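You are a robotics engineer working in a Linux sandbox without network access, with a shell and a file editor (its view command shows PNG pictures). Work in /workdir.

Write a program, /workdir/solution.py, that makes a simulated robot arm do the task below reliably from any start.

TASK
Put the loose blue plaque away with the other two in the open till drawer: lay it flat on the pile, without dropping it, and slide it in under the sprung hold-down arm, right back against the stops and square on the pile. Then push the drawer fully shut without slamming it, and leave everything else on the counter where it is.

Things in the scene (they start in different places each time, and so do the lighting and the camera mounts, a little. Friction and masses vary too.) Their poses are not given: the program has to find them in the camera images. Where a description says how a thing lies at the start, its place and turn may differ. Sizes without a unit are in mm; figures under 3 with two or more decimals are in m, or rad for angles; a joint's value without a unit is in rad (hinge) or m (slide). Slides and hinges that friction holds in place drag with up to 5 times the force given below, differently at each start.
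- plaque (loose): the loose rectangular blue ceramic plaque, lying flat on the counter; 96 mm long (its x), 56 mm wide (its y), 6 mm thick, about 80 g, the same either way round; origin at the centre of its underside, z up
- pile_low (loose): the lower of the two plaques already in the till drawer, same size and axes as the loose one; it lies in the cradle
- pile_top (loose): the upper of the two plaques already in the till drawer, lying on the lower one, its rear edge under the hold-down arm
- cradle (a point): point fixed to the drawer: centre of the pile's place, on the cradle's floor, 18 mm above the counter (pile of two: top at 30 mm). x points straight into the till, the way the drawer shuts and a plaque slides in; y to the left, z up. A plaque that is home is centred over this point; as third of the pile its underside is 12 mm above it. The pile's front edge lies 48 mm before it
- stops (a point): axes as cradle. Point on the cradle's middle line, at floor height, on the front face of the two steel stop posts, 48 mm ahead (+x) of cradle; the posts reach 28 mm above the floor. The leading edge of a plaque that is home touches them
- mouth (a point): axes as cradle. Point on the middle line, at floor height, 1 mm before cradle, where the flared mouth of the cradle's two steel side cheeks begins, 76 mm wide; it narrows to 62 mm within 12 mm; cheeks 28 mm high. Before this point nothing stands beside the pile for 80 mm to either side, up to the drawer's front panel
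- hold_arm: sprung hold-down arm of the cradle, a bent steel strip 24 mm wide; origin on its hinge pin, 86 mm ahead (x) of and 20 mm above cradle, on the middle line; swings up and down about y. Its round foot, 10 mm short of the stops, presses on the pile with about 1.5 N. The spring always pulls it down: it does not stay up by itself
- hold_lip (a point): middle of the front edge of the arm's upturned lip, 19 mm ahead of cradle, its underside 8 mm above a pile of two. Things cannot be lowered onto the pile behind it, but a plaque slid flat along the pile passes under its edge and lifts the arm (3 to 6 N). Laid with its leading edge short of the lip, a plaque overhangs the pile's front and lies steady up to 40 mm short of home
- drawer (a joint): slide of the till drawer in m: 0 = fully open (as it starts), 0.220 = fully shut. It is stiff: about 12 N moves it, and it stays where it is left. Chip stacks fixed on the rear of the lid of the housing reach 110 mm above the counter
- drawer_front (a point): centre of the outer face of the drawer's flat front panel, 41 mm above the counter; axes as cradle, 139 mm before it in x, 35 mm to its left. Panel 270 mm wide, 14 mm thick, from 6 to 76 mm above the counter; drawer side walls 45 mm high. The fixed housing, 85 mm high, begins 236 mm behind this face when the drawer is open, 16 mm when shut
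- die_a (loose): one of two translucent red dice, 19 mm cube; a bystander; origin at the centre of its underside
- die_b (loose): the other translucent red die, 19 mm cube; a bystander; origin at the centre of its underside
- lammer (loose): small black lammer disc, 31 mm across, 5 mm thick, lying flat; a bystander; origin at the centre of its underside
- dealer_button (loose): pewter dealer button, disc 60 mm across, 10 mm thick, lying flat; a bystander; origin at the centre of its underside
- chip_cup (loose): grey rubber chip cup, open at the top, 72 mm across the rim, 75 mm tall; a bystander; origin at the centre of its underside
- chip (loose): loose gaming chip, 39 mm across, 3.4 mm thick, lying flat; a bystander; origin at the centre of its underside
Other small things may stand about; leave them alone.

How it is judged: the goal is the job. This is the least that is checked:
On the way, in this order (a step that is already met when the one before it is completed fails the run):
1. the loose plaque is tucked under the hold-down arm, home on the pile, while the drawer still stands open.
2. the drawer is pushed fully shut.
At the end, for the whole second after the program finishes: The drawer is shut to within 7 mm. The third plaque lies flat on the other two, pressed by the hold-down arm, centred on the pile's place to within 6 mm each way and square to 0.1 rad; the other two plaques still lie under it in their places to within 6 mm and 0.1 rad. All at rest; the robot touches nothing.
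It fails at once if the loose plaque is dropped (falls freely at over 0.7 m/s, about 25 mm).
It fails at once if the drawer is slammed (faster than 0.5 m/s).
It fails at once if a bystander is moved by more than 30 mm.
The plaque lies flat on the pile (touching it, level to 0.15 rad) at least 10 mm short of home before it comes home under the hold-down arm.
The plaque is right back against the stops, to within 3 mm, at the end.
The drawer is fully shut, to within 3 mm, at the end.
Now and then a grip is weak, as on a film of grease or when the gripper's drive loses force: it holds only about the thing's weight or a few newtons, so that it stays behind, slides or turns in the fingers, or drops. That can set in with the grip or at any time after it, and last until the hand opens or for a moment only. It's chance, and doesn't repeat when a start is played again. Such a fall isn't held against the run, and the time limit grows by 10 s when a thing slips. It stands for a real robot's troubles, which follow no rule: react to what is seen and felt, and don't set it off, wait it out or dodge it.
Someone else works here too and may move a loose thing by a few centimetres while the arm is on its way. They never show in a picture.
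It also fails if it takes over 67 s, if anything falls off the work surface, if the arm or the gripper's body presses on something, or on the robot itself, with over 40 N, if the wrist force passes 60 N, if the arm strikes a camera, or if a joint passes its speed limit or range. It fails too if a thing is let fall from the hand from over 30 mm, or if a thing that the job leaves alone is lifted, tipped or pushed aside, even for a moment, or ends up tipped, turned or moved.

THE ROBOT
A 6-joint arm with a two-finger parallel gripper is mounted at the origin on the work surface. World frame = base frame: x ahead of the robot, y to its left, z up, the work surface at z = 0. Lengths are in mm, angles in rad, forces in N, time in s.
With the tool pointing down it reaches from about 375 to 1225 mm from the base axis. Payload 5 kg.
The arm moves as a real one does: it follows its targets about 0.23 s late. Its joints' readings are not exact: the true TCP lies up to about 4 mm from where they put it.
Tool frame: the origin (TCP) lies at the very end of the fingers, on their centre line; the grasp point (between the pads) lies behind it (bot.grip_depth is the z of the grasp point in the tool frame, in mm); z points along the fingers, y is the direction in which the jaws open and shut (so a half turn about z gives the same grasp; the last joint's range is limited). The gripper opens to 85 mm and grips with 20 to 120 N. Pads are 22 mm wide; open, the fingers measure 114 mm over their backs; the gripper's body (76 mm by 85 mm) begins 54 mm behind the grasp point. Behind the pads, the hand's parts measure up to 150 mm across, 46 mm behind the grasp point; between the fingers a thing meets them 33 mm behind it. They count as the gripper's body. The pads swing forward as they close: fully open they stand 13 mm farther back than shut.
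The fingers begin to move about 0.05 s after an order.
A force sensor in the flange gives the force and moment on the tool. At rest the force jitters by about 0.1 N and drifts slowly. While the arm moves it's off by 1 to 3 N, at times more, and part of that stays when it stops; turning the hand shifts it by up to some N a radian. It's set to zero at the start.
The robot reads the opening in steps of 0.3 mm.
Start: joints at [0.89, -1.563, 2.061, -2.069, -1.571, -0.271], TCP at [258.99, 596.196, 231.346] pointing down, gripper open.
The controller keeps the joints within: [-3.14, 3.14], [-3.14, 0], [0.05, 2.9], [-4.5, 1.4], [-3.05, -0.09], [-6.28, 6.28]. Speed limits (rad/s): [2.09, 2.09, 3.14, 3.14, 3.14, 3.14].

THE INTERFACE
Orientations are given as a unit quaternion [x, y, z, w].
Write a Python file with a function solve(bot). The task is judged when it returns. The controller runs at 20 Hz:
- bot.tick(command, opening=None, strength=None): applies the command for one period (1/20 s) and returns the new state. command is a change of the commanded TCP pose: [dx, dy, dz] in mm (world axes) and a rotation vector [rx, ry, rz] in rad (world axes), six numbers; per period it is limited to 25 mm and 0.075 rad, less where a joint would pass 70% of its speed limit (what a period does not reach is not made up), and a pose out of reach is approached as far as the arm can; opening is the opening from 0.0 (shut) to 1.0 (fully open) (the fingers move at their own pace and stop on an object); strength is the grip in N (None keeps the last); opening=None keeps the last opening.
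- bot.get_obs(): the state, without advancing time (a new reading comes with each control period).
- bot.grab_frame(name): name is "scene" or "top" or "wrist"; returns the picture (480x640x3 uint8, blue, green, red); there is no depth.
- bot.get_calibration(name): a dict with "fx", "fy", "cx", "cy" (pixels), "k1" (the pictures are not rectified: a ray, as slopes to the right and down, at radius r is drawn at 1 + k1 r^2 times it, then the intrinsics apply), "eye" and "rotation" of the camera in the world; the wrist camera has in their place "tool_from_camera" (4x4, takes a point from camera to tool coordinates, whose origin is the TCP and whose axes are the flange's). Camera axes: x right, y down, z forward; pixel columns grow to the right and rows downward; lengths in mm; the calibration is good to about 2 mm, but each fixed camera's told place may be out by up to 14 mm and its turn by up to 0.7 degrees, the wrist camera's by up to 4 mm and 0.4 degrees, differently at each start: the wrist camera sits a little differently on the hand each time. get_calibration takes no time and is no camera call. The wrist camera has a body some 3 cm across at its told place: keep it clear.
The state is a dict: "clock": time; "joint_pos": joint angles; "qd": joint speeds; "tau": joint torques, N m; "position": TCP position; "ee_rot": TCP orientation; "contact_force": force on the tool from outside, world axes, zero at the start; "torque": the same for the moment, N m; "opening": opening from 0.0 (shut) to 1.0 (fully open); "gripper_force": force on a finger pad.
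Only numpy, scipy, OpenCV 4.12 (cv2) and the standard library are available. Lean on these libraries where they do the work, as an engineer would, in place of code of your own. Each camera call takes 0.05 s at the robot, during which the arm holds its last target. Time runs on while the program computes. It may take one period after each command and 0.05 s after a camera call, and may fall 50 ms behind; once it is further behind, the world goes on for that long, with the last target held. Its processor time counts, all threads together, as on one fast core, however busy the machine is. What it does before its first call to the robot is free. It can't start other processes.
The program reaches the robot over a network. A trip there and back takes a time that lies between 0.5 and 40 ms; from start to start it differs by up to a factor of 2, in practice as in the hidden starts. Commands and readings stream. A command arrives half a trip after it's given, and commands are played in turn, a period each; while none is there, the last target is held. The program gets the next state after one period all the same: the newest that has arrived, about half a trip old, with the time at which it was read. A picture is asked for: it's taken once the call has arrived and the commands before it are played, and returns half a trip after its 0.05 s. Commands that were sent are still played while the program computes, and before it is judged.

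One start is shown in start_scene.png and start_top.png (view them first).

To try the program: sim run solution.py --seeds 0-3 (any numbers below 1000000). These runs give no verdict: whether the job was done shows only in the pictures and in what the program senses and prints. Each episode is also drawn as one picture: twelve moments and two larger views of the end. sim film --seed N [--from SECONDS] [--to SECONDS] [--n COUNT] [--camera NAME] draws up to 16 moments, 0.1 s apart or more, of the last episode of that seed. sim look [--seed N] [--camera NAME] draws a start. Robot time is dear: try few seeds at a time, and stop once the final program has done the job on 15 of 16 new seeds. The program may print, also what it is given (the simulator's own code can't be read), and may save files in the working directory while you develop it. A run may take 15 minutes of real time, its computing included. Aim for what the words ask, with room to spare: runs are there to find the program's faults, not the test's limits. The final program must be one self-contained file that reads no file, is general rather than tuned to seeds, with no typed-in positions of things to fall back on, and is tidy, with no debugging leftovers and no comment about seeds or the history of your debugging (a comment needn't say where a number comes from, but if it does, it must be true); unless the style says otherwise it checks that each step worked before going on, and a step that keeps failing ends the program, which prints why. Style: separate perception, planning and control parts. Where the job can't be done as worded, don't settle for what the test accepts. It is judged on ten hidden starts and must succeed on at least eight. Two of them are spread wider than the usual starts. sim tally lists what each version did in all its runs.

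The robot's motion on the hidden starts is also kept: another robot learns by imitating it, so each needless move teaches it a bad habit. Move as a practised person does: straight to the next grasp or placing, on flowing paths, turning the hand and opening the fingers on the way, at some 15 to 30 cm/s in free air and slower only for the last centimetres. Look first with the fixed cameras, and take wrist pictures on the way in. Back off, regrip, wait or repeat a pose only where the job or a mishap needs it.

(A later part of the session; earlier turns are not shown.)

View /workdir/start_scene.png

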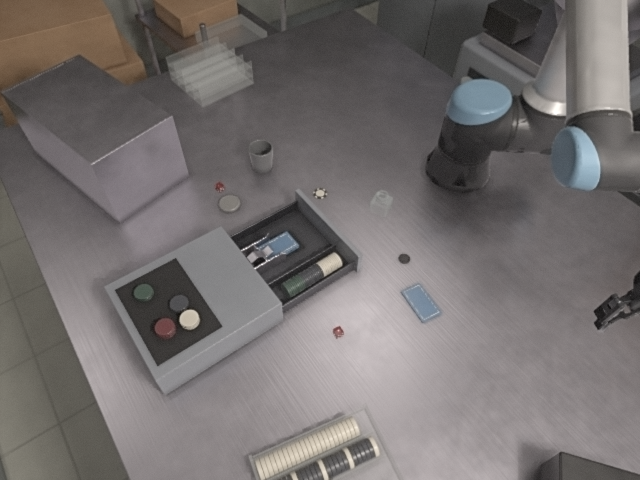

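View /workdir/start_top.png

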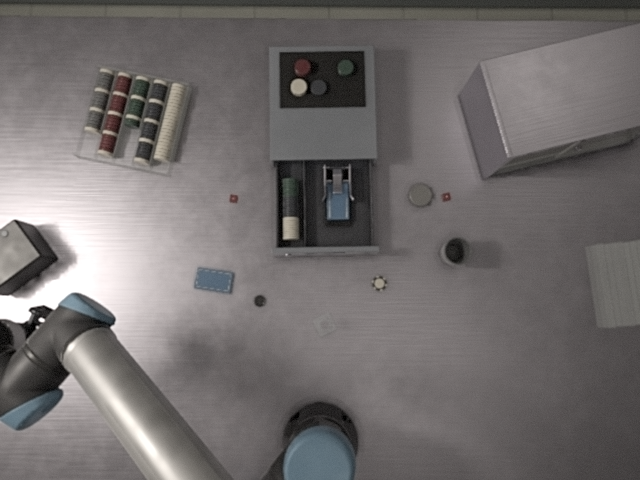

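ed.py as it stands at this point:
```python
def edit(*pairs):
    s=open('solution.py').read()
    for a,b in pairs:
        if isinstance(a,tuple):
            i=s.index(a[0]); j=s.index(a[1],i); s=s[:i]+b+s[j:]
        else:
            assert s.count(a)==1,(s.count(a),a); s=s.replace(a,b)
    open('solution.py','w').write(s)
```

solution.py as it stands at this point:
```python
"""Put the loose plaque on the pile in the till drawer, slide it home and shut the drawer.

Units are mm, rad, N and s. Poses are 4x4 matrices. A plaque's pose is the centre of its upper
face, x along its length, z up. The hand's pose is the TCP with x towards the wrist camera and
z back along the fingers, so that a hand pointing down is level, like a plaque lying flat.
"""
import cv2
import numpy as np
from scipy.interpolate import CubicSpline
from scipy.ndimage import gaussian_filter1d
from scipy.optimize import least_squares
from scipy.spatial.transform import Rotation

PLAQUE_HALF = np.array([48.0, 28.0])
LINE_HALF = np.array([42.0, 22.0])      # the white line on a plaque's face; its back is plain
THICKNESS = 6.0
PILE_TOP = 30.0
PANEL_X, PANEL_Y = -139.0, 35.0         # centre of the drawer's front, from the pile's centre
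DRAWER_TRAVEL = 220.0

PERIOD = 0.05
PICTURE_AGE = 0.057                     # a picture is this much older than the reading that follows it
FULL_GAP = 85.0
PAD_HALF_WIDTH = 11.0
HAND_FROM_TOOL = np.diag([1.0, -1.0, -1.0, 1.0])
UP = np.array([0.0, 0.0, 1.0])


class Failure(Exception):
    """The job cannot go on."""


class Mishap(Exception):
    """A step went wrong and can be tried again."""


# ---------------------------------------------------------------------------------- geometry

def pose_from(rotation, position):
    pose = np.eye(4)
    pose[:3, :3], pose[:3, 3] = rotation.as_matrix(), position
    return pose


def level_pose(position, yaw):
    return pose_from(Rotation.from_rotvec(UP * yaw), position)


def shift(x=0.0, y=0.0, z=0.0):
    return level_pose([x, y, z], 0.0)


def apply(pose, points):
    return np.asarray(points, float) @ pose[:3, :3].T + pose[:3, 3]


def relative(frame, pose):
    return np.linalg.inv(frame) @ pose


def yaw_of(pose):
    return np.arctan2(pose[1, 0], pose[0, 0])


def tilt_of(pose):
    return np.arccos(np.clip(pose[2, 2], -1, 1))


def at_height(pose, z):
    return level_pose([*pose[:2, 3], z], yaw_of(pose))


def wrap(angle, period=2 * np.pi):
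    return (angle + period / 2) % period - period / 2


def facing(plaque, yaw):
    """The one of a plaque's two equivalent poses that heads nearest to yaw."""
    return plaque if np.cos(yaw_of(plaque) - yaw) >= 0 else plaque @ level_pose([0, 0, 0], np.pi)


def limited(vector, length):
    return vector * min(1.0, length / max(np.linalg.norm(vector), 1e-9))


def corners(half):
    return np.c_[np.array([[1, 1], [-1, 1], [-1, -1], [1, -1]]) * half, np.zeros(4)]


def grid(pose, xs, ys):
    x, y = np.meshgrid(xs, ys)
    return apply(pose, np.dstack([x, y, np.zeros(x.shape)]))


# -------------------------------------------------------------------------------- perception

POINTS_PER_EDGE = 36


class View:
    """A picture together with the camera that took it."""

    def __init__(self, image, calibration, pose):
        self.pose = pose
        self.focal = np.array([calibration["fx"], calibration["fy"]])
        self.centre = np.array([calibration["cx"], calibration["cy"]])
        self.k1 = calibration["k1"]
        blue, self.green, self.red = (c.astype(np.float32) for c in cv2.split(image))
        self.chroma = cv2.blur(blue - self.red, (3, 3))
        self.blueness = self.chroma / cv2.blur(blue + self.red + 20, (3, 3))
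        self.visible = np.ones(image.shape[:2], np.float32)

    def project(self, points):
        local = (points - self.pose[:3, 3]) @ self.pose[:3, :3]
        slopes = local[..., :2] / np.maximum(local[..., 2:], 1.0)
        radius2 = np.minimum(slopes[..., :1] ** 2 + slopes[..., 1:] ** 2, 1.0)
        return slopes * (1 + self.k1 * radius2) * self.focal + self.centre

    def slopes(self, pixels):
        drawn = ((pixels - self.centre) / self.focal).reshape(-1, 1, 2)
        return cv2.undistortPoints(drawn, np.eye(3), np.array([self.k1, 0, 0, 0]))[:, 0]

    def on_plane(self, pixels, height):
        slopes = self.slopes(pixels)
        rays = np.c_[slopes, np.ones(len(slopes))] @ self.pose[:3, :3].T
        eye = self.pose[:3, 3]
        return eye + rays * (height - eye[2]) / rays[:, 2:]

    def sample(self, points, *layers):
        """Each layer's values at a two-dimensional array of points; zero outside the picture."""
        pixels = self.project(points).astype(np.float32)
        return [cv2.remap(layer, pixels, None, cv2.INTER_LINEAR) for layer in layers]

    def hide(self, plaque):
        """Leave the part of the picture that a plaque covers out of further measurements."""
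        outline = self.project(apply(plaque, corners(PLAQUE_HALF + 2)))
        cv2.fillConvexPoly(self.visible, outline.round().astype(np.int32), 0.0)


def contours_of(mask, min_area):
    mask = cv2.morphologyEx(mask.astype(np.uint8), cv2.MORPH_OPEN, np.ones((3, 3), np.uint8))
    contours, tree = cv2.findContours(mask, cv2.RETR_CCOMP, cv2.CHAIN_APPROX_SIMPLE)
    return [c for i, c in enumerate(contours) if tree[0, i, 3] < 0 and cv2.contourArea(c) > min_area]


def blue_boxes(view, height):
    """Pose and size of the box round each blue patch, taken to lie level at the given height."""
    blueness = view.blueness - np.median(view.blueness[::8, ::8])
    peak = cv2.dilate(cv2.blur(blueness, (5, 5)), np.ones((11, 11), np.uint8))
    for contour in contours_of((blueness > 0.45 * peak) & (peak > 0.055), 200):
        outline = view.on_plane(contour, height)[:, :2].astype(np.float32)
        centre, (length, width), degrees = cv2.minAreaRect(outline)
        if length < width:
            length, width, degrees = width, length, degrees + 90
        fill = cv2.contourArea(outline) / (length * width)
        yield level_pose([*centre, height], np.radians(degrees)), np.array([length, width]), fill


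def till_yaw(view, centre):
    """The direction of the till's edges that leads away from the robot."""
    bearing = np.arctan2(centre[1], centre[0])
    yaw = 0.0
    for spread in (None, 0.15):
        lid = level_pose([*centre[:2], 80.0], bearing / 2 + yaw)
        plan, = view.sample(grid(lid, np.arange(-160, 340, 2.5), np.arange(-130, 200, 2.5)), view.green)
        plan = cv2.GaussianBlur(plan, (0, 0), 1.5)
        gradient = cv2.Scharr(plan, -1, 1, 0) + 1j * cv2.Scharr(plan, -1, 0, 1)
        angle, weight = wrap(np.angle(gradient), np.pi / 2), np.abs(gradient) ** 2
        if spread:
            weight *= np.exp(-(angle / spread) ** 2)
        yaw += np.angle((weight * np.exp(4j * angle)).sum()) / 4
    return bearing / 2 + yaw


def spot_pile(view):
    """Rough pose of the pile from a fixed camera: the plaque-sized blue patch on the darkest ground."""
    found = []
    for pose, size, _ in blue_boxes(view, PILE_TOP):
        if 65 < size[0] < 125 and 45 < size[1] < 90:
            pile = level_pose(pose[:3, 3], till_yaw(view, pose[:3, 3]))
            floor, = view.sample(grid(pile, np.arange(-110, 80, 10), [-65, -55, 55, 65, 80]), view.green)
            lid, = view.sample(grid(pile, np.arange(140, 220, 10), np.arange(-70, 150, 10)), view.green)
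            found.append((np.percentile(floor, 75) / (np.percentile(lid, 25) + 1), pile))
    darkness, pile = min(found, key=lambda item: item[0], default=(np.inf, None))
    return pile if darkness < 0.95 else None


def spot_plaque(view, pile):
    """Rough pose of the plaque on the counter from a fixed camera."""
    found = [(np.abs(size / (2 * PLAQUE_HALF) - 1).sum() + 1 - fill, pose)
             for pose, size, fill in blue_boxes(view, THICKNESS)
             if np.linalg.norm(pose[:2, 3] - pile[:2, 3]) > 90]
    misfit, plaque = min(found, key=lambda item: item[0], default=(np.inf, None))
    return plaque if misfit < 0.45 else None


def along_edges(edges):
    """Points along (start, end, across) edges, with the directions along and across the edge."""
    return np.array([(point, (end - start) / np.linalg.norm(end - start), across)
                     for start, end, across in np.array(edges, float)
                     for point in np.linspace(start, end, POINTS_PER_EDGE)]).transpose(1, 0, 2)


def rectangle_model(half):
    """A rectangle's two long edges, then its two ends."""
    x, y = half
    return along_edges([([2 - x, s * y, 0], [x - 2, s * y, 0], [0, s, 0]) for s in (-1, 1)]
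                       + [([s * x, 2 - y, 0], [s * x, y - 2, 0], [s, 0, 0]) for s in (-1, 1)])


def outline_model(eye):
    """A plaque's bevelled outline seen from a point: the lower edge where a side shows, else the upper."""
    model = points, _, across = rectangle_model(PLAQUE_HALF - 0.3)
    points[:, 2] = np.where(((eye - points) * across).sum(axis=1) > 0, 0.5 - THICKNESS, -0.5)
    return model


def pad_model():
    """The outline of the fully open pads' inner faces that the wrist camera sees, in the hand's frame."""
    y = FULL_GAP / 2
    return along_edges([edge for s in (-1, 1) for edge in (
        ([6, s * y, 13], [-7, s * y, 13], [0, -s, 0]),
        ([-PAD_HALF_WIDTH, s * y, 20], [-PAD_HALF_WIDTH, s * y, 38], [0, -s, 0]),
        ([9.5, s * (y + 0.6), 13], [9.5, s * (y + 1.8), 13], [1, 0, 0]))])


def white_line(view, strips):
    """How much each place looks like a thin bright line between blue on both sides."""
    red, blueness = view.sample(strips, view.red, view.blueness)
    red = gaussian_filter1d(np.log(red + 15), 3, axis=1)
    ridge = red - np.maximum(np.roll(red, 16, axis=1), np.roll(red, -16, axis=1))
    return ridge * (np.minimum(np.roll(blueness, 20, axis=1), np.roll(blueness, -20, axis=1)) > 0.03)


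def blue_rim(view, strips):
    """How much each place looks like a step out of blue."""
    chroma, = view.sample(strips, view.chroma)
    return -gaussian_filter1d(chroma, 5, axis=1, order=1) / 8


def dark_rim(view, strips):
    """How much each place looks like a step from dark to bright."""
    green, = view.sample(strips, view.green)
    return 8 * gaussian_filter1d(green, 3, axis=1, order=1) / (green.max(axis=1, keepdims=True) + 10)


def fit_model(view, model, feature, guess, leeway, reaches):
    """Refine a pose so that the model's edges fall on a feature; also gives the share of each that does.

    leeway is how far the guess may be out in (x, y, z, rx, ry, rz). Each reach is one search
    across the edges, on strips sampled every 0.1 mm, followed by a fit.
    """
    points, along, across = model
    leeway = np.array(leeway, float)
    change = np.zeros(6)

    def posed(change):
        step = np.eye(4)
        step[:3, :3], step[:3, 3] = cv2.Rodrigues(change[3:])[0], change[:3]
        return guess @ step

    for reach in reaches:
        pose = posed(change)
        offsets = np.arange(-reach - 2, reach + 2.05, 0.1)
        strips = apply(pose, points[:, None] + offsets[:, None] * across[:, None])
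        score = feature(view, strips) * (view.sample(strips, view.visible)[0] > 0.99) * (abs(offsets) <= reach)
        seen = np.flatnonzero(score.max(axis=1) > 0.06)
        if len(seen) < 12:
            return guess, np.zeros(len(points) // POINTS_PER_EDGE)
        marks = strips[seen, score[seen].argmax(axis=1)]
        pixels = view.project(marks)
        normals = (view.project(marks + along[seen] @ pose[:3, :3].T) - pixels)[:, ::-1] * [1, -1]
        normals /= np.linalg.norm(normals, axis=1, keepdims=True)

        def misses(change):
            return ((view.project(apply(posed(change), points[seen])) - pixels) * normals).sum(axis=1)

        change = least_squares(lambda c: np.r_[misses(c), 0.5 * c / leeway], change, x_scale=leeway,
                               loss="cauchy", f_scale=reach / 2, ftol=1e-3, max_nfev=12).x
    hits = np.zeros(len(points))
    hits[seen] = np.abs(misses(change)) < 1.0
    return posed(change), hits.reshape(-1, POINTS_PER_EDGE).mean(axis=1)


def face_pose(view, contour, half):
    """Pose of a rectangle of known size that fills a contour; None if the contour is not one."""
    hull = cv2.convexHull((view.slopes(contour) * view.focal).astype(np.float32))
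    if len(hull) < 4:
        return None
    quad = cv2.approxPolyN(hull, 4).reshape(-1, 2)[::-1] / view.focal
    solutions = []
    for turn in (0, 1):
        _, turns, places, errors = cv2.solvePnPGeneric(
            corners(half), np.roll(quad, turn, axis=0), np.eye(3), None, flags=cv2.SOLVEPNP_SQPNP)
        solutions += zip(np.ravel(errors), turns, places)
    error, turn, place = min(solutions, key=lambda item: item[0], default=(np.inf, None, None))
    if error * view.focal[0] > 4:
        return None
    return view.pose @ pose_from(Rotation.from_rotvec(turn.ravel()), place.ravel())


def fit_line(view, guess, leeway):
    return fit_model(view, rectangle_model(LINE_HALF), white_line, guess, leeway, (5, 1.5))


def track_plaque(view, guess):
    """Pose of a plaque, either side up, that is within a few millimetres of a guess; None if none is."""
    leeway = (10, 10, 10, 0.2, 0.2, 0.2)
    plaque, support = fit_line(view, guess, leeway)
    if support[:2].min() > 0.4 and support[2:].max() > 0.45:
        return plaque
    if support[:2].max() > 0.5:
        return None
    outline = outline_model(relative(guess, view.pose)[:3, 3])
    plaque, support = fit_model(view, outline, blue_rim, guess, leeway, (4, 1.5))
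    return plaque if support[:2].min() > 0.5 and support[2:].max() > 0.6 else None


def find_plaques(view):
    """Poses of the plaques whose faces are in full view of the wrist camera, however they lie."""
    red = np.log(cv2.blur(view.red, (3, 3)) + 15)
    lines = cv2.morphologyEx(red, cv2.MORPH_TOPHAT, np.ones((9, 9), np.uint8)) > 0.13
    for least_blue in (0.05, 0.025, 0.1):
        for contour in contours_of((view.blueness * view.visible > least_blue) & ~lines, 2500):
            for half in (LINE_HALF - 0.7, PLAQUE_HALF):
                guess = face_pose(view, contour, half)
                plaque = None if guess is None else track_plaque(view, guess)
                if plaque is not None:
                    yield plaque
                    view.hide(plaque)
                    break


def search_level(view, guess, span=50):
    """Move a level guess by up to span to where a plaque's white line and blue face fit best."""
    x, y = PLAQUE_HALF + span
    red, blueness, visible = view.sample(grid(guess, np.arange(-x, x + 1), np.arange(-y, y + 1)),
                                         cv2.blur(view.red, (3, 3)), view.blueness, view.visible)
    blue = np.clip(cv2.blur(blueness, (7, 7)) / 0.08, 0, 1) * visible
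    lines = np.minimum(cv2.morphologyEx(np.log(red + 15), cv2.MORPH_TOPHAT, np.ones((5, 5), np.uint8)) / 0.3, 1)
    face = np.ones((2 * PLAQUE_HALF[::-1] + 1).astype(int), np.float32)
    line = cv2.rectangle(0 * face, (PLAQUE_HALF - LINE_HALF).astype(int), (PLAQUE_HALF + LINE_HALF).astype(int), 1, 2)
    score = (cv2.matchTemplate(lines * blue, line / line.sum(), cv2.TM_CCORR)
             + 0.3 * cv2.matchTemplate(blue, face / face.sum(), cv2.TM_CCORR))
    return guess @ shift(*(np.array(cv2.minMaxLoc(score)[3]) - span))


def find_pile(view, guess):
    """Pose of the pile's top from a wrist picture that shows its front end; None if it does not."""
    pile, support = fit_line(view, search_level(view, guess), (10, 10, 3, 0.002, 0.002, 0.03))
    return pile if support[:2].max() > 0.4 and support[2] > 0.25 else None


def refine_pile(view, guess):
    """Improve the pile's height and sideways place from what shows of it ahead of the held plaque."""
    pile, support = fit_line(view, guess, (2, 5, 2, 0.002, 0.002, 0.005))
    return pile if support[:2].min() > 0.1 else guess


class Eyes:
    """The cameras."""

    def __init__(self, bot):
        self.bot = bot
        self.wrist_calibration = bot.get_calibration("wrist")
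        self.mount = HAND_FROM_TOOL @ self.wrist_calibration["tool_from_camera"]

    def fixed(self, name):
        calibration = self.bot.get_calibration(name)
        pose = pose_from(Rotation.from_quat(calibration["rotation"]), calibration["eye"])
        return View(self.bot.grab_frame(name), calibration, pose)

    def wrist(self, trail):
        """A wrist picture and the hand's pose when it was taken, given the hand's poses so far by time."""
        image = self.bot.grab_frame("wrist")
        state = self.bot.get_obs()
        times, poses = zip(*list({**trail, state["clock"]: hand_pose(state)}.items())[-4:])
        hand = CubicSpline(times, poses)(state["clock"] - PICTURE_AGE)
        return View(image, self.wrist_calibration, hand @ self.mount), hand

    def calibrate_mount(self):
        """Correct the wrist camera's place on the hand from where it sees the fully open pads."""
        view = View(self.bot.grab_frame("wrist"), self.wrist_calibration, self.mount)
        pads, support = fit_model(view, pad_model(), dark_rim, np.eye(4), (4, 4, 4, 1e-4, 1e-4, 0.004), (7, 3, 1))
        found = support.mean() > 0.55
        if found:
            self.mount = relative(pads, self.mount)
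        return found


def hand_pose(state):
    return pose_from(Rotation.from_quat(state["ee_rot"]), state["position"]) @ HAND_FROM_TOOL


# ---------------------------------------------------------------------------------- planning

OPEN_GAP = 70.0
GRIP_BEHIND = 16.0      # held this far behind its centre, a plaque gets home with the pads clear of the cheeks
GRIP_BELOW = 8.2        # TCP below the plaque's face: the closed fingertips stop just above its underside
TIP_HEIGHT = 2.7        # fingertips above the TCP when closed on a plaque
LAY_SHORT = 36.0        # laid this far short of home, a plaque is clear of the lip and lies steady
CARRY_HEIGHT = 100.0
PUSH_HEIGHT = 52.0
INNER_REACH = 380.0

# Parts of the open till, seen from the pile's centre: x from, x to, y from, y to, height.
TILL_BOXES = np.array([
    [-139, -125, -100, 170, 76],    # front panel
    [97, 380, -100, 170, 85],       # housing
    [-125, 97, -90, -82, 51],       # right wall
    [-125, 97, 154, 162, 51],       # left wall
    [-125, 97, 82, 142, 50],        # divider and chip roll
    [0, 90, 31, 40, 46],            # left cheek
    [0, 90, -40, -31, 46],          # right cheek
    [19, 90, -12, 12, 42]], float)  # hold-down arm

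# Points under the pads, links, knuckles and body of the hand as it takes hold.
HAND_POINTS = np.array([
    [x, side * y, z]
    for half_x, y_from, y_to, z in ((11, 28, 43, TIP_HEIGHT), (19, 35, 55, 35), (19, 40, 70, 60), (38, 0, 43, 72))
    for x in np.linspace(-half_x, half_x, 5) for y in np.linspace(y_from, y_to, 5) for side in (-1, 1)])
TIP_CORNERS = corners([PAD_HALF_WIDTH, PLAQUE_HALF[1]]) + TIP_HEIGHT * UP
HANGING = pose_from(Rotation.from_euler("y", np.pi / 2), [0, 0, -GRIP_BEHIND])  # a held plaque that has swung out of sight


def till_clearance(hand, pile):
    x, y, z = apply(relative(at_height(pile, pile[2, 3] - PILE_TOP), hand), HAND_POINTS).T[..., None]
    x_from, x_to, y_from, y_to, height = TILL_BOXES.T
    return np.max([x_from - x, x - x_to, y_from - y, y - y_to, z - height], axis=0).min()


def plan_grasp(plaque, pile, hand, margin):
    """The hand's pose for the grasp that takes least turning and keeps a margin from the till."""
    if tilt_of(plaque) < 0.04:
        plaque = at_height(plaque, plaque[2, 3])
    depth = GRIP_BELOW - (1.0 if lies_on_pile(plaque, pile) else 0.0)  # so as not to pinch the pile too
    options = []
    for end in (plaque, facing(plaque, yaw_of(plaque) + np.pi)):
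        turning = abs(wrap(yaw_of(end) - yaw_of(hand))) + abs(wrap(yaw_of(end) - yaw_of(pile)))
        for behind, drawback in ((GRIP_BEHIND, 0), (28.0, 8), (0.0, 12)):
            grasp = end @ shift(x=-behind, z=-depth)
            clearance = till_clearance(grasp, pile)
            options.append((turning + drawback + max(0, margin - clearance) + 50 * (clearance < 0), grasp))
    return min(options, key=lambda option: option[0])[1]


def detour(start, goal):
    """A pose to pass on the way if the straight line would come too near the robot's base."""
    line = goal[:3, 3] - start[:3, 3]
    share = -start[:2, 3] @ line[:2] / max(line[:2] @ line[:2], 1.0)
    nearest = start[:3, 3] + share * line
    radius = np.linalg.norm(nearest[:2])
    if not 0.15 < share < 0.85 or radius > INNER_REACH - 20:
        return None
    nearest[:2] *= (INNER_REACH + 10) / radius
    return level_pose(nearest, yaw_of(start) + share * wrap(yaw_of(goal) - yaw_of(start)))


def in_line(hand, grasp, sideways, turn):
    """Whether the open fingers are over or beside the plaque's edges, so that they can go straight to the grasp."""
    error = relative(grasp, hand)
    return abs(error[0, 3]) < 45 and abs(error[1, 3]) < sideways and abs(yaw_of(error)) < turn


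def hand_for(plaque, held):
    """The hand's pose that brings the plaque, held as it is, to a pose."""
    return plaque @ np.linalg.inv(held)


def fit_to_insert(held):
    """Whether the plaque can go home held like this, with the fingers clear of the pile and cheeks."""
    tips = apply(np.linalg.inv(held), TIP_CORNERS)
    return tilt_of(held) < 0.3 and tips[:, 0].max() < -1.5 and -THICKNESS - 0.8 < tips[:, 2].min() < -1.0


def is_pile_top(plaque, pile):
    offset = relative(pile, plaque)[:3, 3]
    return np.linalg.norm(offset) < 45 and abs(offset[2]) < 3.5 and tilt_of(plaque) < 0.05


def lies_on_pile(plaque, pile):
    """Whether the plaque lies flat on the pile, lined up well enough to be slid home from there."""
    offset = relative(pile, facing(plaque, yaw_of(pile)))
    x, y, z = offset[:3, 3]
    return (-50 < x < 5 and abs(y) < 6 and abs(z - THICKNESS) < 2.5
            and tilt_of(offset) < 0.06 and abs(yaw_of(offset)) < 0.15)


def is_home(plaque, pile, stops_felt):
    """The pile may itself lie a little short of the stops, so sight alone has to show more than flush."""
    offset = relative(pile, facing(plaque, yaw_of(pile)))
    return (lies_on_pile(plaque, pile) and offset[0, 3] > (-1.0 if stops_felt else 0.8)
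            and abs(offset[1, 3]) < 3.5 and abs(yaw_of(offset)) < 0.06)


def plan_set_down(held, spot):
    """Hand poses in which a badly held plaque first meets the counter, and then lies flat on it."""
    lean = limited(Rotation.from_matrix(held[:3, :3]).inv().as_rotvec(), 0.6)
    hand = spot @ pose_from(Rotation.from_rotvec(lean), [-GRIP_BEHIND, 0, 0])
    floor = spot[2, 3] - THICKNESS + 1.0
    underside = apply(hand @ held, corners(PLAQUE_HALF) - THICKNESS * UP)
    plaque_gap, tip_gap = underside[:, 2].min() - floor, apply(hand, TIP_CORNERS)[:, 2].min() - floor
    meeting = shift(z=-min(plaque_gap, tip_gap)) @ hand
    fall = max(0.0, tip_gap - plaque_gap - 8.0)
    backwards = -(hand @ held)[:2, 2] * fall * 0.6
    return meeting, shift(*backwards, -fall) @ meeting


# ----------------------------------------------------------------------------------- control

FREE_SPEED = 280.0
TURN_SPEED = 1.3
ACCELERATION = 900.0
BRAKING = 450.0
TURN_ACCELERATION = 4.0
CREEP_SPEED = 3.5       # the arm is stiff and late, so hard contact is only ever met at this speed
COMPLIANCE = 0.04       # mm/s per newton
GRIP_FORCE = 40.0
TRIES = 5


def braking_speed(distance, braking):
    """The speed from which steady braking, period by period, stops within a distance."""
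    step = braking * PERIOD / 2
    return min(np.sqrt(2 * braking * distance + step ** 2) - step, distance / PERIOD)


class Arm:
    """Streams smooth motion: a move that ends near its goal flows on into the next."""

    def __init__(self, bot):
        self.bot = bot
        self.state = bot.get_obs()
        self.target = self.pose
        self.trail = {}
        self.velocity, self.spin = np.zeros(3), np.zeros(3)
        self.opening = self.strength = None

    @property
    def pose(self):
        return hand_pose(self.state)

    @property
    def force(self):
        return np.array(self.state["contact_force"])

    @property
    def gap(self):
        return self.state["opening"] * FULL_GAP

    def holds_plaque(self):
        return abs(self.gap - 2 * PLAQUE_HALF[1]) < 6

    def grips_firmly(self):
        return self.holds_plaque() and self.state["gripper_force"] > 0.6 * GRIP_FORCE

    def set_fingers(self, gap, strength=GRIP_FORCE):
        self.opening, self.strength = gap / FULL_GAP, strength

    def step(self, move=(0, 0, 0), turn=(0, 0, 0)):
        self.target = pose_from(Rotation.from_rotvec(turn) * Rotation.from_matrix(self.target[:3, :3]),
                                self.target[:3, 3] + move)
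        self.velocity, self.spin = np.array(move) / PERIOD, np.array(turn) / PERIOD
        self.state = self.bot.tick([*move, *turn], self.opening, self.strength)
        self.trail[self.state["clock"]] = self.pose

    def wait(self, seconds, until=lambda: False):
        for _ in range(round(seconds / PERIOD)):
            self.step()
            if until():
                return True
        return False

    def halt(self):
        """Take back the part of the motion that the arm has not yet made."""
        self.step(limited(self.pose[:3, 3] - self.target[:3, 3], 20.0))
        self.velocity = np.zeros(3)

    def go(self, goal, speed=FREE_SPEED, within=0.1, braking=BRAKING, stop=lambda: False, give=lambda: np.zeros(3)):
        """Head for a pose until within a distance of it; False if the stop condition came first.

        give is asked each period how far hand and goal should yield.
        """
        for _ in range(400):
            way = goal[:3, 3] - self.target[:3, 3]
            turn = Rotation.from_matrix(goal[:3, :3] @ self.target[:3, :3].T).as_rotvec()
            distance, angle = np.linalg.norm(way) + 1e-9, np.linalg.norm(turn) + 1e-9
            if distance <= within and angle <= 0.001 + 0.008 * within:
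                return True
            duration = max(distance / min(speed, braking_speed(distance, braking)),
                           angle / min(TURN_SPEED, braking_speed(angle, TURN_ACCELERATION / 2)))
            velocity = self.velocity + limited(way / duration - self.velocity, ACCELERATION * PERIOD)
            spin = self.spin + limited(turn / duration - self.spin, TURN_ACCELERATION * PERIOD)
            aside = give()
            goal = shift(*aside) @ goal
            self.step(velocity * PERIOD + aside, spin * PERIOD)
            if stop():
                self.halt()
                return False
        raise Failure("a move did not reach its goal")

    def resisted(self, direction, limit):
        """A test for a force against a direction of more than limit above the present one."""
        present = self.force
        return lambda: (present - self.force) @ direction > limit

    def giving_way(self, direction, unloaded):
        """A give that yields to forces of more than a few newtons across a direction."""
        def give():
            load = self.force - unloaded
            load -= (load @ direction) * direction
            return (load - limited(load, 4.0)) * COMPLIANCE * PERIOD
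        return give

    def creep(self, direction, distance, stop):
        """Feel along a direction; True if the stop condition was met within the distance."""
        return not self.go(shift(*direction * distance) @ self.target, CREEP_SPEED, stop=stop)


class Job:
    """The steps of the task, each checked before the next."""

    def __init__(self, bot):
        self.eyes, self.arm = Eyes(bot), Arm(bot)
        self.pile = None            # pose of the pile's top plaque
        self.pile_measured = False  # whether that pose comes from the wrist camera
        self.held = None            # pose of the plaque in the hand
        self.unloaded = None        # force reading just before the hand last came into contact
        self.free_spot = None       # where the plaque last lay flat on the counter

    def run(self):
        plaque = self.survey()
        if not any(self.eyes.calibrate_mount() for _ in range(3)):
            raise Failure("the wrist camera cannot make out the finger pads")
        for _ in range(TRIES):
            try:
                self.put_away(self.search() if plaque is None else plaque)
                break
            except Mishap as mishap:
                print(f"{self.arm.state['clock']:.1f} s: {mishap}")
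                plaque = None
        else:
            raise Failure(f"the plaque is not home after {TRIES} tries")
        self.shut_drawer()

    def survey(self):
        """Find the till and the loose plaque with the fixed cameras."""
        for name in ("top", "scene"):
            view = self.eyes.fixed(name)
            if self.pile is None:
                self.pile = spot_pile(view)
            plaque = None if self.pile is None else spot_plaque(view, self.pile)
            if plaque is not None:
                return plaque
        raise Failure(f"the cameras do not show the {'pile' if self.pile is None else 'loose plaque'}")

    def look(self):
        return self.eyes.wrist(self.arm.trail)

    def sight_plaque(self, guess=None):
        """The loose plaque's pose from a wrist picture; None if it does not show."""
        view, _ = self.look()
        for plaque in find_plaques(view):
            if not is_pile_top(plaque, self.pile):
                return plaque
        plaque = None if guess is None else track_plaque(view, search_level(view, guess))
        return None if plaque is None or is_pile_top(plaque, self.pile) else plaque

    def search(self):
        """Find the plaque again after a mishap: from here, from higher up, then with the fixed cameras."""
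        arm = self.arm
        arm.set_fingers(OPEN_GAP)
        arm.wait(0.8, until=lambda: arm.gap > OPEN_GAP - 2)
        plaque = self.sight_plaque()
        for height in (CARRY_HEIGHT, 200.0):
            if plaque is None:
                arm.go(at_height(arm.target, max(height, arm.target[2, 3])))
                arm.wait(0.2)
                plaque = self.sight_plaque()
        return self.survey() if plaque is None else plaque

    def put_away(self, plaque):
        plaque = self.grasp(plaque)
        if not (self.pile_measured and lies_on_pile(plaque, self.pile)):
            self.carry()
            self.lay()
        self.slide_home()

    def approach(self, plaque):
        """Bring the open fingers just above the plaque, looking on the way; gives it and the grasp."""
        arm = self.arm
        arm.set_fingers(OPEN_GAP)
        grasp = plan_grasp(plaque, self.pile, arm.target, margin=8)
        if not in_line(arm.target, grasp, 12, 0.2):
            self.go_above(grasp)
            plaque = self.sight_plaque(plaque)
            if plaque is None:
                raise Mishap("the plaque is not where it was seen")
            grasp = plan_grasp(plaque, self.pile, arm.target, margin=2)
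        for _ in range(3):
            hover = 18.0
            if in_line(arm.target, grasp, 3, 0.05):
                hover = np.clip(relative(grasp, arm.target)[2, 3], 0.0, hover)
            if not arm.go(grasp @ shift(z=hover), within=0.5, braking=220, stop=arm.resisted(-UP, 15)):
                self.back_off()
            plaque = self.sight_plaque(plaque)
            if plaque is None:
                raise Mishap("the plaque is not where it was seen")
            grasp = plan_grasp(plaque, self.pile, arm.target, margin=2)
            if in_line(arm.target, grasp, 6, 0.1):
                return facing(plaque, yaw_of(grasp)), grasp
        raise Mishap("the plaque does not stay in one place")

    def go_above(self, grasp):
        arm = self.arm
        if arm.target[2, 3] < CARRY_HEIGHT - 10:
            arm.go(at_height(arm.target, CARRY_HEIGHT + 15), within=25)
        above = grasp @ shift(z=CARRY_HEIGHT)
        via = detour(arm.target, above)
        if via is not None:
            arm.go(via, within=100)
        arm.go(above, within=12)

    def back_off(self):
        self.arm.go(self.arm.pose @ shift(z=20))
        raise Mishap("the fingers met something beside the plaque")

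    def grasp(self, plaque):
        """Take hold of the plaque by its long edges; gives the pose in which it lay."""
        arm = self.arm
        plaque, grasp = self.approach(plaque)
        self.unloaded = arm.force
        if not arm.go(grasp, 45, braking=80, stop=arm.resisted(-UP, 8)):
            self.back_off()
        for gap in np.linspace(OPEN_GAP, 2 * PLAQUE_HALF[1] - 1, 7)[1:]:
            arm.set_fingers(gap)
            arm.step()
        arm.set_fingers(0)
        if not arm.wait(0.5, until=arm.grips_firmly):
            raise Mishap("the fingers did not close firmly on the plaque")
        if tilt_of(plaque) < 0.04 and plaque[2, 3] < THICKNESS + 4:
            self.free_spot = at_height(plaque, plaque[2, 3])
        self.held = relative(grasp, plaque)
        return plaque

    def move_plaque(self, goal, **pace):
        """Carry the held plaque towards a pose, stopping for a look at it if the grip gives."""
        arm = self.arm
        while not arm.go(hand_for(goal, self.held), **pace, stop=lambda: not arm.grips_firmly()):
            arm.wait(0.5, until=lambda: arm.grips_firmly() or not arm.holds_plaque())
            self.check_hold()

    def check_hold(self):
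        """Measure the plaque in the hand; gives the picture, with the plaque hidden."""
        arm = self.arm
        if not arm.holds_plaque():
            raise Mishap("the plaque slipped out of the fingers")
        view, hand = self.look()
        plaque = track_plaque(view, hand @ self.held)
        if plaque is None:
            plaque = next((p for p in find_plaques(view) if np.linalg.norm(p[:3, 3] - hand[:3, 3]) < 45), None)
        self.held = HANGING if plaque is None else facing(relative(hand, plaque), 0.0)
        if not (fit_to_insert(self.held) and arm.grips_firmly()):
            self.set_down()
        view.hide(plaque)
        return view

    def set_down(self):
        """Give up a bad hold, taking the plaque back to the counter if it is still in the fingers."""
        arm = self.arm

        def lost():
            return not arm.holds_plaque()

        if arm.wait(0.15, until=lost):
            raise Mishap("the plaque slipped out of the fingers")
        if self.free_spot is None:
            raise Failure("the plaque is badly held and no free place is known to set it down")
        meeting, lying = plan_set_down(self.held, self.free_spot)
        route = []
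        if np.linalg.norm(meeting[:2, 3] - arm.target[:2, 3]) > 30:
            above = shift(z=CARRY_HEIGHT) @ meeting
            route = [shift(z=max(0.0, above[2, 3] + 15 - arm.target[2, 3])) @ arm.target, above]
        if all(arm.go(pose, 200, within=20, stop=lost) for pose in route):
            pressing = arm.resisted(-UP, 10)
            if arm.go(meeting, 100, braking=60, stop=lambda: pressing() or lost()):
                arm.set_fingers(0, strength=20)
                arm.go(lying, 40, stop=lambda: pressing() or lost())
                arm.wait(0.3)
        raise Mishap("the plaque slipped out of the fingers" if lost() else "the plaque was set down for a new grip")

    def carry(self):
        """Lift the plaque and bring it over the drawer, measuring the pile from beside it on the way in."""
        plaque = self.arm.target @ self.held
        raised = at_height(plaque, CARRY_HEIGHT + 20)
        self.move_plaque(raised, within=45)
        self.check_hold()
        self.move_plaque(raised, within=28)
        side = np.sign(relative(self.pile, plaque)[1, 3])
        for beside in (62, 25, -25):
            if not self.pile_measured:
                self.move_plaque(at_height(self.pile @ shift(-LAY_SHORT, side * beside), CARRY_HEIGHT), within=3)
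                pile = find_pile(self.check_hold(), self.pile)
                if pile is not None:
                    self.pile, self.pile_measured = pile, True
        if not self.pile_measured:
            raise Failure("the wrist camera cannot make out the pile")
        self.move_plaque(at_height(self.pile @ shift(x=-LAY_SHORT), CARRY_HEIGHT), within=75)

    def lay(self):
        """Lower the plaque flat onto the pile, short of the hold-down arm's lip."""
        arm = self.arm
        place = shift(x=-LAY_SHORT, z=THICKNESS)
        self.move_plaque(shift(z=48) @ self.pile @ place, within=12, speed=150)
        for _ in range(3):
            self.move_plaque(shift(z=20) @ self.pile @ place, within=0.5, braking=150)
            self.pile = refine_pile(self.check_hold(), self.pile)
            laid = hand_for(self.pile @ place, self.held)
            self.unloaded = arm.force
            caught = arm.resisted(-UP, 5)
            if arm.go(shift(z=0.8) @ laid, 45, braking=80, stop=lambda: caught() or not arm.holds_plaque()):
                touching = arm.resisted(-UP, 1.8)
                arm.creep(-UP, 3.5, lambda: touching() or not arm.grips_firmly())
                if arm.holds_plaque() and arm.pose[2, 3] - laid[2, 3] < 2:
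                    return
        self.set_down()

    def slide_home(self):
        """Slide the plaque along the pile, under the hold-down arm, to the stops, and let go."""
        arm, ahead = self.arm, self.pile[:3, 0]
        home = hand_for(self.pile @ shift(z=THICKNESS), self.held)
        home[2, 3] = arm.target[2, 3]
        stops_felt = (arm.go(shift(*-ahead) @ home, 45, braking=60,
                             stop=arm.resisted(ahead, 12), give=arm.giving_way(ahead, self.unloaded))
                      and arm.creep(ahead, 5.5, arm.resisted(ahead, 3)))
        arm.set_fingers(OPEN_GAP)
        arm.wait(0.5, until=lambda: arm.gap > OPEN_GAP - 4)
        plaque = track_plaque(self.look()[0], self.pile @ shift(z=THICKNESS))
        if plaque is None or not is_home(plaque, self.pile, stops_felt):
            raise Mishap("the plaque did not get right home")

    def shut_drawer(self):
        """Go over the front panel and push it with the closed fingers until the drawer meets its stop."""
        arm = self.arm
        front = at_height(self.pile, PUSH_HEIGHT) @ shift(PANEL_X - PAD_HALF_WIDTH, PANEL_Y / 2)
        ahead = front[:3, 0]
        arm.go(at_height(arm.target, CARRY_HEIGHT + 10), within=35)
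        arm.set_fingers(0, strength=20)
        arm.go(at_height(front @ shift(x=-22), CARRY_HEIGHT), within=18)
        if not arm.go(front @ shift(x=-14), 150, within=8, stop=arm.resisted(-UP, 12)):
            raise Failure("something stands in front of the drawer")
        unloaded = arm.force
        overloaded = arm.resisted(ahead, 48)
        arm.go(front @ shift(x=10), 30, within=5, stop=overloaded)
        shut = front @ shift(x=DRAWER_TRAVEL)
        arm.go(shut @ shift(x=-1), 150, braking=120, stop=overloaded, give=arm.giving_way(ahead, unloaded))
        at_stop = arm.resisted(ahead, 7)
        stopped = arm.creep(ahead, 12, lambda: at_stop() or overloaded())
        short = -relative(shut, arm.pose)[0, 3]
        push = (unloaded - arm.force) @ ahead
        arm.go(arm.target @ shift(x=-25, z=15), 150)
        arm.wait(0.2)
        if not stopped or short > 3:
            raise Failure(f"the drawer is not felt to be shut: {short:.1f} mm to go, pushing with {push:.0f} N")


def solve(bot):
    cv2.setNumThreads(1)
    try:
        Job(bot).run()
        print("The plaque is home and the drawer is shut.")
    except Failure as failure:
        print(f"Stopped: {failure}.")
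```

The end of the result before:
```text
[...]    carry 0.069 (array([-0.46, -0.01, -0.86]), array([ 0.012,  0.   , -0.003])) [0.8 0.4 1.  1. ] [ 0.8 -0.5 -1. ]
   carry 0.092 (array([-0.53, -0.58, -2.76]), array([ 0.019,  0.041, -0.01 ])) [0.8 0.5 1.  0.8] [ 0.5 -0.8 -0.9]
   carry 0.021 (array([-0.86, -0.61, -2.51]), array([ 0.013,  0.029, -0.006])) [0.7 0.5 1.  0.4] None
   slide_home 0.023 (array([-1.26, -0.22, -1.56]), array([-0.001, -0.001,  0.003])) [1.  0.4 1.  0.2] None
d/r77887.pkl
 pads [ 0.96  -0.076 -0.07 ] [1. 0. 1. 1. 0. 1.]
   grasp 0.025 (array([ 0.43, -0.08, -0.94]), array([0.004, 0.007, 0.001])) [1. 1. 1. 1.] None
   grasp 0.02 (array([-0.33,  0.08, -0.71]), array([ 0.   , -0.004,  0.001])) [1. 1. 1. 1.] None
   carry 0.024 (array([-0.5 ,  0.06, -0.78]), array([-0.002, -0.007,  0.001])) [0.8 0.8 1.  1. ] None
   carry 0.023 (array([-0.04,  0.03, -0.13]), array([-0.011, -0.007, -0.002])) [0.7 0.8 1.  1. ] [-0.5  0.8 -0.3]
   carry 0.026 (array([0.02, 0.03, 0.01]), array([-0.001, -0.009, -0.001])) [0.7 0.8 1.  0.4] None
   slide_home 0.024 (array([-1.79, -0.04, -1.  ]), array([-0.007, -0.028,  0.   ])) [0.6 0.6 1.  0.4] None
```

```bash
cd /workdir; python3 - <<'E'
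import pickle,glob,solution
from solution import *
Rs=[pickle.load(open(f,'rb')) for f in glob.glob('d/r*.pkl')]
for w in (10.4,10.0,9.6):
  solution.PAD_HALF_WIDTH=w
  for R in Rs:
    cw=R['cal']['wrist'];m=HAND_FROM_TOOL@cw['tool_from_camera']
    p,s=fit_model(View(R['pics'][1][1],cw,m), pad_model(), dark_rim, np.eye(4), (4, 4, 4, 1e-4, 1e-4, 0.004), (7, 3, 1)); print(w,(relative(p,m)-R['mount'])[:3,3].round(2),s.round(1),m[:3,3].round())
from ed import edit
edit(("([-PAD_HALF_WIDTH, s * y, 20], [-PAD_HALF_WIDTH, s * y, 38]","([-10, s * y, 20], [-10, s * y, 38]"),
("GRIP_BELOW = 8.2","GRIP_BELOW = 8.0"),("TIP_HEIGHT = 2.7","TIP_HEIGHT = 2.5"),("PLAQUE_HALF - 0.3","PLAQUE_HALF - 0.4"),
("support[:2].min() > 0.5 and support[2:].max() > 0.6","support[:2].mean() > 0.55 and support[2:].max() > 0.6"),("-1.0 if stops_felt","-2.0 if stops_felt"),
("arm.resisted(ahead, 7)","arm.resisted(ahead, 5)"))
E
cat solution.py harness.py > dev.py; sim run dev.py --seeds 6-9
```

```text
10.4 [ 0.78 -0.08 -0.14] [1. 1. 1. 1. 1. 1.] [ 84.   3. 143.]
10.4 [ 0.74  0.14 -0.21] [1. 1. 1. 1. 1. 1.] [ 84.   3. 143.]
10.4 [ 0.72  0.06 -0.17] [1. 1. 1. 1. 1. 1.] [ 84.   3. 143.]
10.4 [ 0.66  0.03 -0.09] [1. 1. 1. 1. 1. 1.] [ 84.   3. 143.]
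10.4 [ 0.88 -0.06 -0.19] [1. 1. 1. 1. 1. 1.] [ 84.   3. 143.]
10.0 [ 0.97 -0.07  0.07] [1. 1. 1. 1. 1. 1.] [ 84.   3. 143.]
10.0 [0.94 0.12 0.04] [1. 1. 1. 1. 1. 1.] [ 84.   3. 143.]
10.0 [0.93 0.04 0.05] [1. 1. 1. 1. 1. 1.] [ 84.   3. 143.]
10.0 [0.87 0.07 0.19] [1. 1. 1. 1. 1. 1.] [ 84.   3. 143.]
10.0 [ 1.03 -0.02 -0.01] [1. 1. 1. 1. 1. 1.] [ 84.   3. 143.]
9.6 [ 1.11 -0.05  0.24] [1. 1. 1. 1. 1. 1.] [ 84.   3. 143.]
9.6 [1.09 0.14 0.27] [1. 1. 1. 1. 1. 1.] [ 84.   3. 143.]
9.6 [1.06 0.1  0.25] [1. 1. 1. 1. 1. 1.] [ 84.   3. 143.]
9.6 [0.99 0.11 0.29] [1. 1. 1. 1. 1. 1.] [ 84.   3. 143.]
9.6 [ 1.21 -0.05  0.22] [1. 1. 1. 1. 1. 1.] [ 84.   3. 143.]
seed 6: ran (36.68 s, 0.28 s of it while the program computed)
  peaks (forces smoothed over 0.04 s; joint_speed as a share of its limit): {'wrist_N': 21.1, 'joint_speed': 0.34}
  printed:
    14.7 s: the plaque was set down for a new grip
    22.1 s: the plaque did not get right home
    26.2 s: the plaque did not get right home
    31.2 s: the plaque did not get right home
    35.3 s: the plaque did not get right home
    Stopped: the plaque is not home after 5 tries.
    0.00 survey [531.2 -388.3 6.0 | 0.000 0.000 3.129] F0.0 pile[596.4 -112.0 30.0 | 0.000 0.000 -0.030]
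         fit dark_rim (4, 4, 4) [1.3 -1.7 4.7 | 0.000 -0.000 0.004] sup [1. 1. 1. 1. 1. 1.]
    4.04 sight_plaque [533.4 -381.6 7.1 | 0.001 0.000 -0.007] F0.0 
    5.03 sight_plaque [534.2 -382.8 7.3 | -0.002 -0.001 3.133] F0.0 
    6.16 grasp [534.2 -382.8 7.3 | 0.002 0.001 -0.008] F27.3 
    6.56 check_hold  F0.0 [16.1 -0.0 6.8 | 0.002 0.005 -0.000]
    7.89 check_hold  F0.0 [16.1 -0.0 6.8 | 0.004 0.006 -0.001]
         fit white_line (10, 10, 3) [601.5 -109.7 30.6 | 0.000 -0.000 -0.030] sup [1.  1.  1.  0.4]
    7.89 carry None F12.0 pile[601.5 -109.7 30.6 | 0.000 -0.000 -0.030]
         fit white_line (10, 10, 10) [565.3 -110.2 64.2 | -0.001 0.000 -0.030] sup [1.  0.7 0.4 1. ]
    9.03 check_hold  F0.0 [16.1 -0.1 6.8 | 0.002 0.006 -0.001]
         fit white_line (2, 5, 2) [600.9 -108.9 31.3 | 0.000 -0.000 -0.030] sup [0.4 0.4 0.  0.4]
    14.93 sight_plaque [534.3 -382.8 6.9 | 0.006 0.003 -0.007] F0.0 
    14.93 search [534.3 -382.8 6.9 | 0.006 0.003 -0.007] F4.8 
    15.17 sight_plaque [534.3 -382.7 6.9 | 0.004 0.002 -0.007] F0.0 
    15.95 grasp [534.3 -382.7 6.9 | 0.004 0.002 -0.007] F25.1 
    16.35 check_hold  F0.0 [16.0 -0.0 7.4 | 0.005 0.004 -0.001]
    17.43 carry None F10.5 pile[600.9 -108.9 31.3 | 0.000 -0.000 -0.030]
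         fit white_line (10, 10, 10) [564.6 -110.1 65.2 | -0.009 -0.000 -0.029] sup [1.  0.7 0.4 1. ]
    18.43 check_hold  F0.0 [16.0 -0.0 7.3 | -0.004 0.004 0.000]
         fit white_line (2, 5, 2) [600.9 -108.8 31.1 | 0.000 -0.000 -0.030] sup [0.4 0.4 0.  0.4]
    19.92 lay None F8.6 
         fit white_line (10, 10, 10) [601.7 -109.0 36.8 | 0.004 0.002 -0.033] sup [1.  0.8 0.4 0.4]
         fit white_line (10, 10, 10) [431.0 -243.1 -109.0 | -2.056 1.120 -2.122] sup [0.1 0.4 0.3 0.1]
         fit blue_rim (10, 10, 10) [431.6 -241.8 -107.6 | -1.867 1.034 -2.025] sup [0. 0. 0. 0.]
         fit white_line (10, 10, 10) [367.3 -277.2 -183.3 | -1.819 0.989 -1.935] sup [0.3 0.3 0.7 0.2]
         fit blue_rim (10, 10, 10) [357.7 -283.6 -193.2 | -1.766 1.051 -1.910] sup [0. 0. 0. 0.]
         fit white_line (10, 10, 10) [404.6 -258.5 -228.9 | 0.968 1.179 0.664] sup [0.2 0.1 0.3 0.2]
         fit blue_rim (10, 10, 10) [416.6 -253.4 -213.3 | 0.744 1.156 0.547] sup [0. 0. 0. 0.]
         fit white_line (10, 10, 10) [363.5 -285.7 -291.5 | 0.968 1.450 0.531] sup [0.4 0.1 0.3 0. ]
         fit blue_rim (10, 10, 10) [363.3 -284.5 -293.5 | 0.826 1.074 0.545] sup [0. 0. 0. 0.]
         fit white_line (10, 10, 10) [601.7 -108.9 36.8 | 0.004 0.001 -0.033] sup [1.  0.8 0.4 0.4]
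         fit white_line (10, 10, 10) [592.7 -111.7 18.8 | -0.070 0.274 -0.081] sup [0.8 0.  0.  0. ]
         fit white_line (10, 10, 10) [612.2 -102.9 25.7 | -0.399 -1.072 -1.244] sup [0. 0. 0. 0.]
         fit blue_rim (10, 10, 10) [614.9 -102.3 34.2 | -0.463 -1.084 -1.238] sup [0.  0.4 0.2 1. ]
    22.25 sight_plaque None F0.0 
    23.33 sight_plaque [601.6 -108.9 36.2 | 0.001 0.003 -0.031] F0.0 
    23.33 search [601.6 -108.9 36.2 | 0.001 0.003 -0.031] F5.1 
         fit white_line (10, 10, 10) [589.3 -107.7 4.9 | -0.485 0.041 -0.032] sup [0. 0. 0. 0.]
         fit blue_rim (10, 10, 10) [592.0 -106.1 11.1 | -0.573 0.003 -0.033] sup [1.  1.  0.2 0.2]
         fit white_line (10, 10, 10) [601.6 -109.0 37.1 | -0.001 0.001 -0.033] sup [1.  1.  0.6 0.4]
    24.11 sight_plaque [601.6 -109.0 37.1 | -0.001 0.001 -0.033] F0.0 
    25.24 grasp [601.6 -109.0 37.1 | -0.001 0.001 -0.033] F32.4 
         fit white_line (10, 10, 10) [601.6 -109.2 36.8 | 0.005 0.002 -0.030] sup [1.  0.8 0.4 0.4]
         fit white_line (10, 10, 10) [601.6 -109.2 36.8 | -0.009 -0.002 3.111] sup [0.8 1.  0.4 0.4]
         fit white_line (10, 10, 10) [590.4 -112.3 17.9 | 0.049 -0.316 3.053] sup [0.  0.9 0.  0. ]
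         fit white_line (10, 10, 10) [612.2 -103.1 26.7 | -0.407 -1.078 -1.236] sup [0. 0. 0. 0.]
         fit blue_rim (10, 10, 10) [614.9 -102.5 34.6 | -0.460 -1.086 -1.236] sup [0.  0.4 0.3 1. ]
    26.38 sight_plaque None F0.0 
    27.38 sight_plaque [601.5 -109.1 36.5 | -0.003 -0.002 3.113] F0.0 
    27.38 search [601.5 -109.1 36.5 | -0.003 -0.002 3.113] F5.1 
         fit white_line (10, 10, 10) [601.5 -109.2 37.1 | 0.003 0.003 -0.029] sup [1.  1.  0.6 0.4]
    28.16 sight_plaque [601.5 -109.2 37.1 | 0.003 0.003 -0.029] F0.0 
    29.29 grasp [601.5 -109.2 37.1 | 0.003 0.003 -0.029] F31.7 
         fit white_line (10, 10, 10) [601.3 -108.9 36.8 | 0.004 0.002 -0.034] sup [1.  0.7 0.4 0.4]
         fit white_line (10, 10, 10) [601.3 -109.0 36.8 | 0.009 0.002 -0.034] sup [1.  0.7 0.4 0.4]
         fit white_line (10, 10, 10) [585.0 -115.2 1.6 | -0.028 0.308 -0.093] sup [0.8 0.  0.  0. ]
         fit white_line (10, 10, 10) [626.8 -93.9 62.2 | -0.395 -0.870 -1.346] sup [0.1 0.3 0.  1. ]
         fit blue_rim (10, 10, 10) [623.0 -103.6 50.0 | -0.377 -1.121 -1.243] sup [0.  0.3 0.9 0.1]
    31.38 sight_plaque None F0.0 
    32.37 sight_plaque [601.1 -109.0 36.2 | 0.002 0.002 -0.032] F0.0 
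    32.37 search [601.1 -109.0 36.2 | 0.002 0.002 -0.032] F4.9 
         fit white_line (10, 10, 10) [601.3 -109.0 37.1 | 0.004 0.003 -0.032] sup [1.  1.  0.6 0.4]
    33.14 sight_plaque [601.3 -109.0 37.1 | 0.004 0.003 -0.032] F0.0 
    34.27 grasp [601.3 -109.0 37.1 | 0.004 0.003 -0.032] F31.4 
         fit white_line (10, 10, 10) [601.6 -109.2 36.8 | 0.004 0.002 -0.030] sup [1.  0.8 0.4 0.4]
    rec 56187
seed 7: ran (17.88 s)
  peaks (forces smoothed over 0.04 s; joint_speed as a share of its limit): {'wrist_N': 34.96, 'joint_speed': 0.28}
  printed:
    The plaque is home and the drawer is shut.
    0.00 survey [373.7 338.2 6.0 | 0.000 0.000 3.032] F0.0 pile[564.3 -40.6 30.0 | 0.000 0.000 -0.078]
         fit dark_rim (4, 4, 4) [1.2 0.4 2.7 | 0.000 -0.000 0.002] sup [1. 1. 1. 1. 1. 1.]
    1.49 sight_plaque [371.4 344.2 7.0 | -0.004 0.003 -0.111] F0.0 
    2.47 sight_plaque [372.0 343.2 6.6 | -0.003 0.001 -0.115] F0.0 
    3.59 grasp [372.0 343.2 6.6 | -0.003 0.001 -0.115] F25.1 
    3.99 check_hold  F0.0 [16.2 0.0 6.9 | -0.004 0.003 0.000]
    5.82 check_hold  F0.0 [16.1 0.0 6.9 | -0.007 0.003 0.001]
         fit white_line (10, 10, 3) [563.4 -39.3 30.8 | -0.000 0.000 -0.094] sup [1.  1.  1.  0.2]
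    5.82 carry None F19.1 pile[563.4 -39.3 30.8 | -0.000 0.000 -0.094]
    6.90 check_hold  F0.0 [16.1 0.1 6.9 | -0.006 0.003 0.000]
         fit white_line (2, 5, 2) [563.8 -39.2 30.4 | -0.000 0.000 -0.093] sup [0.4 0.4 0.  0.4]
    8.18 lay None F6.5 
         home? [0.9 -0.1 6.2 | -0.011 -0.002 0.002](True,)
    10.43 slide_home None F18.8 
    16.56 shut_drawer None F36.7 
    rec 34425
seed 8: ran (21.63 s)
  peaks (forces smoothed over 0.04 s; joint_speed as a share of its limit): {'wrist_N': 30.85, 'joint_speed': 0.26}; upsets: ['plaque was moved 16 mm at 1.3 s']
  printed:
    11.5 s: the plaque did not get right home
    The plaque is home and the drawer is shut.
    0.00 survey [491.9 398.2 6.0 | 0.000 0.000 0.411] F0.0 pile[601.5 -89.9 30.0 | 0.000 0.000 0.079]
         fit dark_rim (4, 4, 4) [0.3 0.8 2.7 | -0.000 -0.000 -0.006] sup [1. 1. 1. 1. 1. 1.]
    1.55 sight_plaque [500.4 422.7 7.3 | -0.005 -0.004 0.390] F0.0 
    2.53 sight_plaque [500.5 422.7 7.1 | -0.006 -0.001 0.389] F0.0 
    3.67 grasp [500.5 422.7 7.1 | -0.006 -0.001 0.389] F26.3 
    4.07 check_hold  F0.0 [16.0 -0.0 6.8 | -0.009 0.004 0.005]
    6.25 check_hold  F0.0 [16.0 -0.0 6.9 | -0.007 0.002 0.005]
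         fit white_line (10, 10, 3) [603.4 -77.2 31.2 | 0.000 0.001 0.075] sup [1.  1.  1.  0.4]
    6.25 carry None F11.9 pile[603.4 -77.2 31.2 | 0.000 0.001 0.075]
    7.28 check_hold  F0.0 [16.1 -0.0 6.9 | -0.008 0.002 0.005]
         fit white_line (2, 5, 2) [602.0 -77.6 30.9 | 0.000 0.001 0.075] sup [0.4 0.4 0.  0.5]
    8.67 lay None F7.7 
         fit white_line (10, 10, 10) [601.5 -77.8 35.4 | -0.021 -0.085 0.087] sup [1.  0.3 1.  0.5]
    11.65 sight_plaque [605.6 -77.3 36.7 | -0.008 -0.000 0.075] F0.0 
    11.65 search [605.6 -77.3 36.7 | -0.008 -0.000 0.075] F6.1 
    11.78 sight_plaque [605.6 -77.4 36.7 | -0.011 -0.001 0.075] F0.0 
    12.32 grasp [605.6 -77.4 36.7 | -0.011 -0.001 0.075] F29.4 
         home? [-0.9 -0.3 5.5 | -0.008 -0.029 0.001](True,)
    13.37 slide_home None F16.6 
    20.30 shut_drawer None F36.2 
    rec 16517
seed 9: ran (21.06 s)
  peaks (forces smoothed over 0.04 s; joint_speed as a share of its limit): {'wrist_N': 29.8, 'joint_speed': 0.56}; upsets: ['plaque was moved 22 mm at 3.6 s']
  printed:
    The plaque is home and the drawer is shut.
    0.00 survey [480.5 -367.5 6.0 | 0.000 0.000 1.717] F0.0 pile[631.0 -34.8 30.0 | 0.000 0.000 0.078]
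         fit dark_rim (4, 4, 4) [1.2 -2.2 2.5 | -0.000 -0.000 -0.001] sup [1. 1. 1. 1. 1. 1.]
    4.00 sight_plaque [450.6 -384.2 6.4 | 0.001 -0.002 1.691] F0.0 
    5.03 sight_plaque [450.4 -383.5 6.8 | -0.007 -0.001 1.690] F0.0 
    6.17 grasp [450.4 -383.5 6.8 | -0.007 -0.001 1.690] F14.2 
    6.57 check_hold  F0.0 [16.0 0.1 7.5 | -0.007 0.002 0.000]
    8.34 check_hold  F0.0 [15.8 0.1 7.5 | -0.007 0.002 0.000]
         fit white_line (10, 10, 3) [620.7 -38.0 30.7 | 0.000 0.000 0.061] sup [1.  1.  1.  0.4]
    8.34 carry None F11.0 pile[620.7 -38.0 30.7 | 0.000 0.000 0.061]
    9.43 check_hold  F0.0 [15.8 0.1 7.5 | -0.006 0.002 0.000]
         fit white_line (2, 5, 2) [619.4 -38.6 31.1 | 0.000 0.000 0.063] sup [0.4 0.4 0.  0.4]
    10.81 lay None F7.6 
         home? [1.8 -0.2 6.1 | -0.005 -0.008 0.002](True,)
    13.31 slide_home None F19.8 
    19.73 shut_drawer None F33.0 
    rec 68319
seed 6 drawn, picture: /workdir/pics/film_15_6.png
seed 7 drawn, picture: /workdir/pics/film_15_7.png
seed 8 drawn, picture: /workdir/pics/film_15_8.png
seed 9 drawn, picture: /workdir/pics/film_15_9.png
4 run
```

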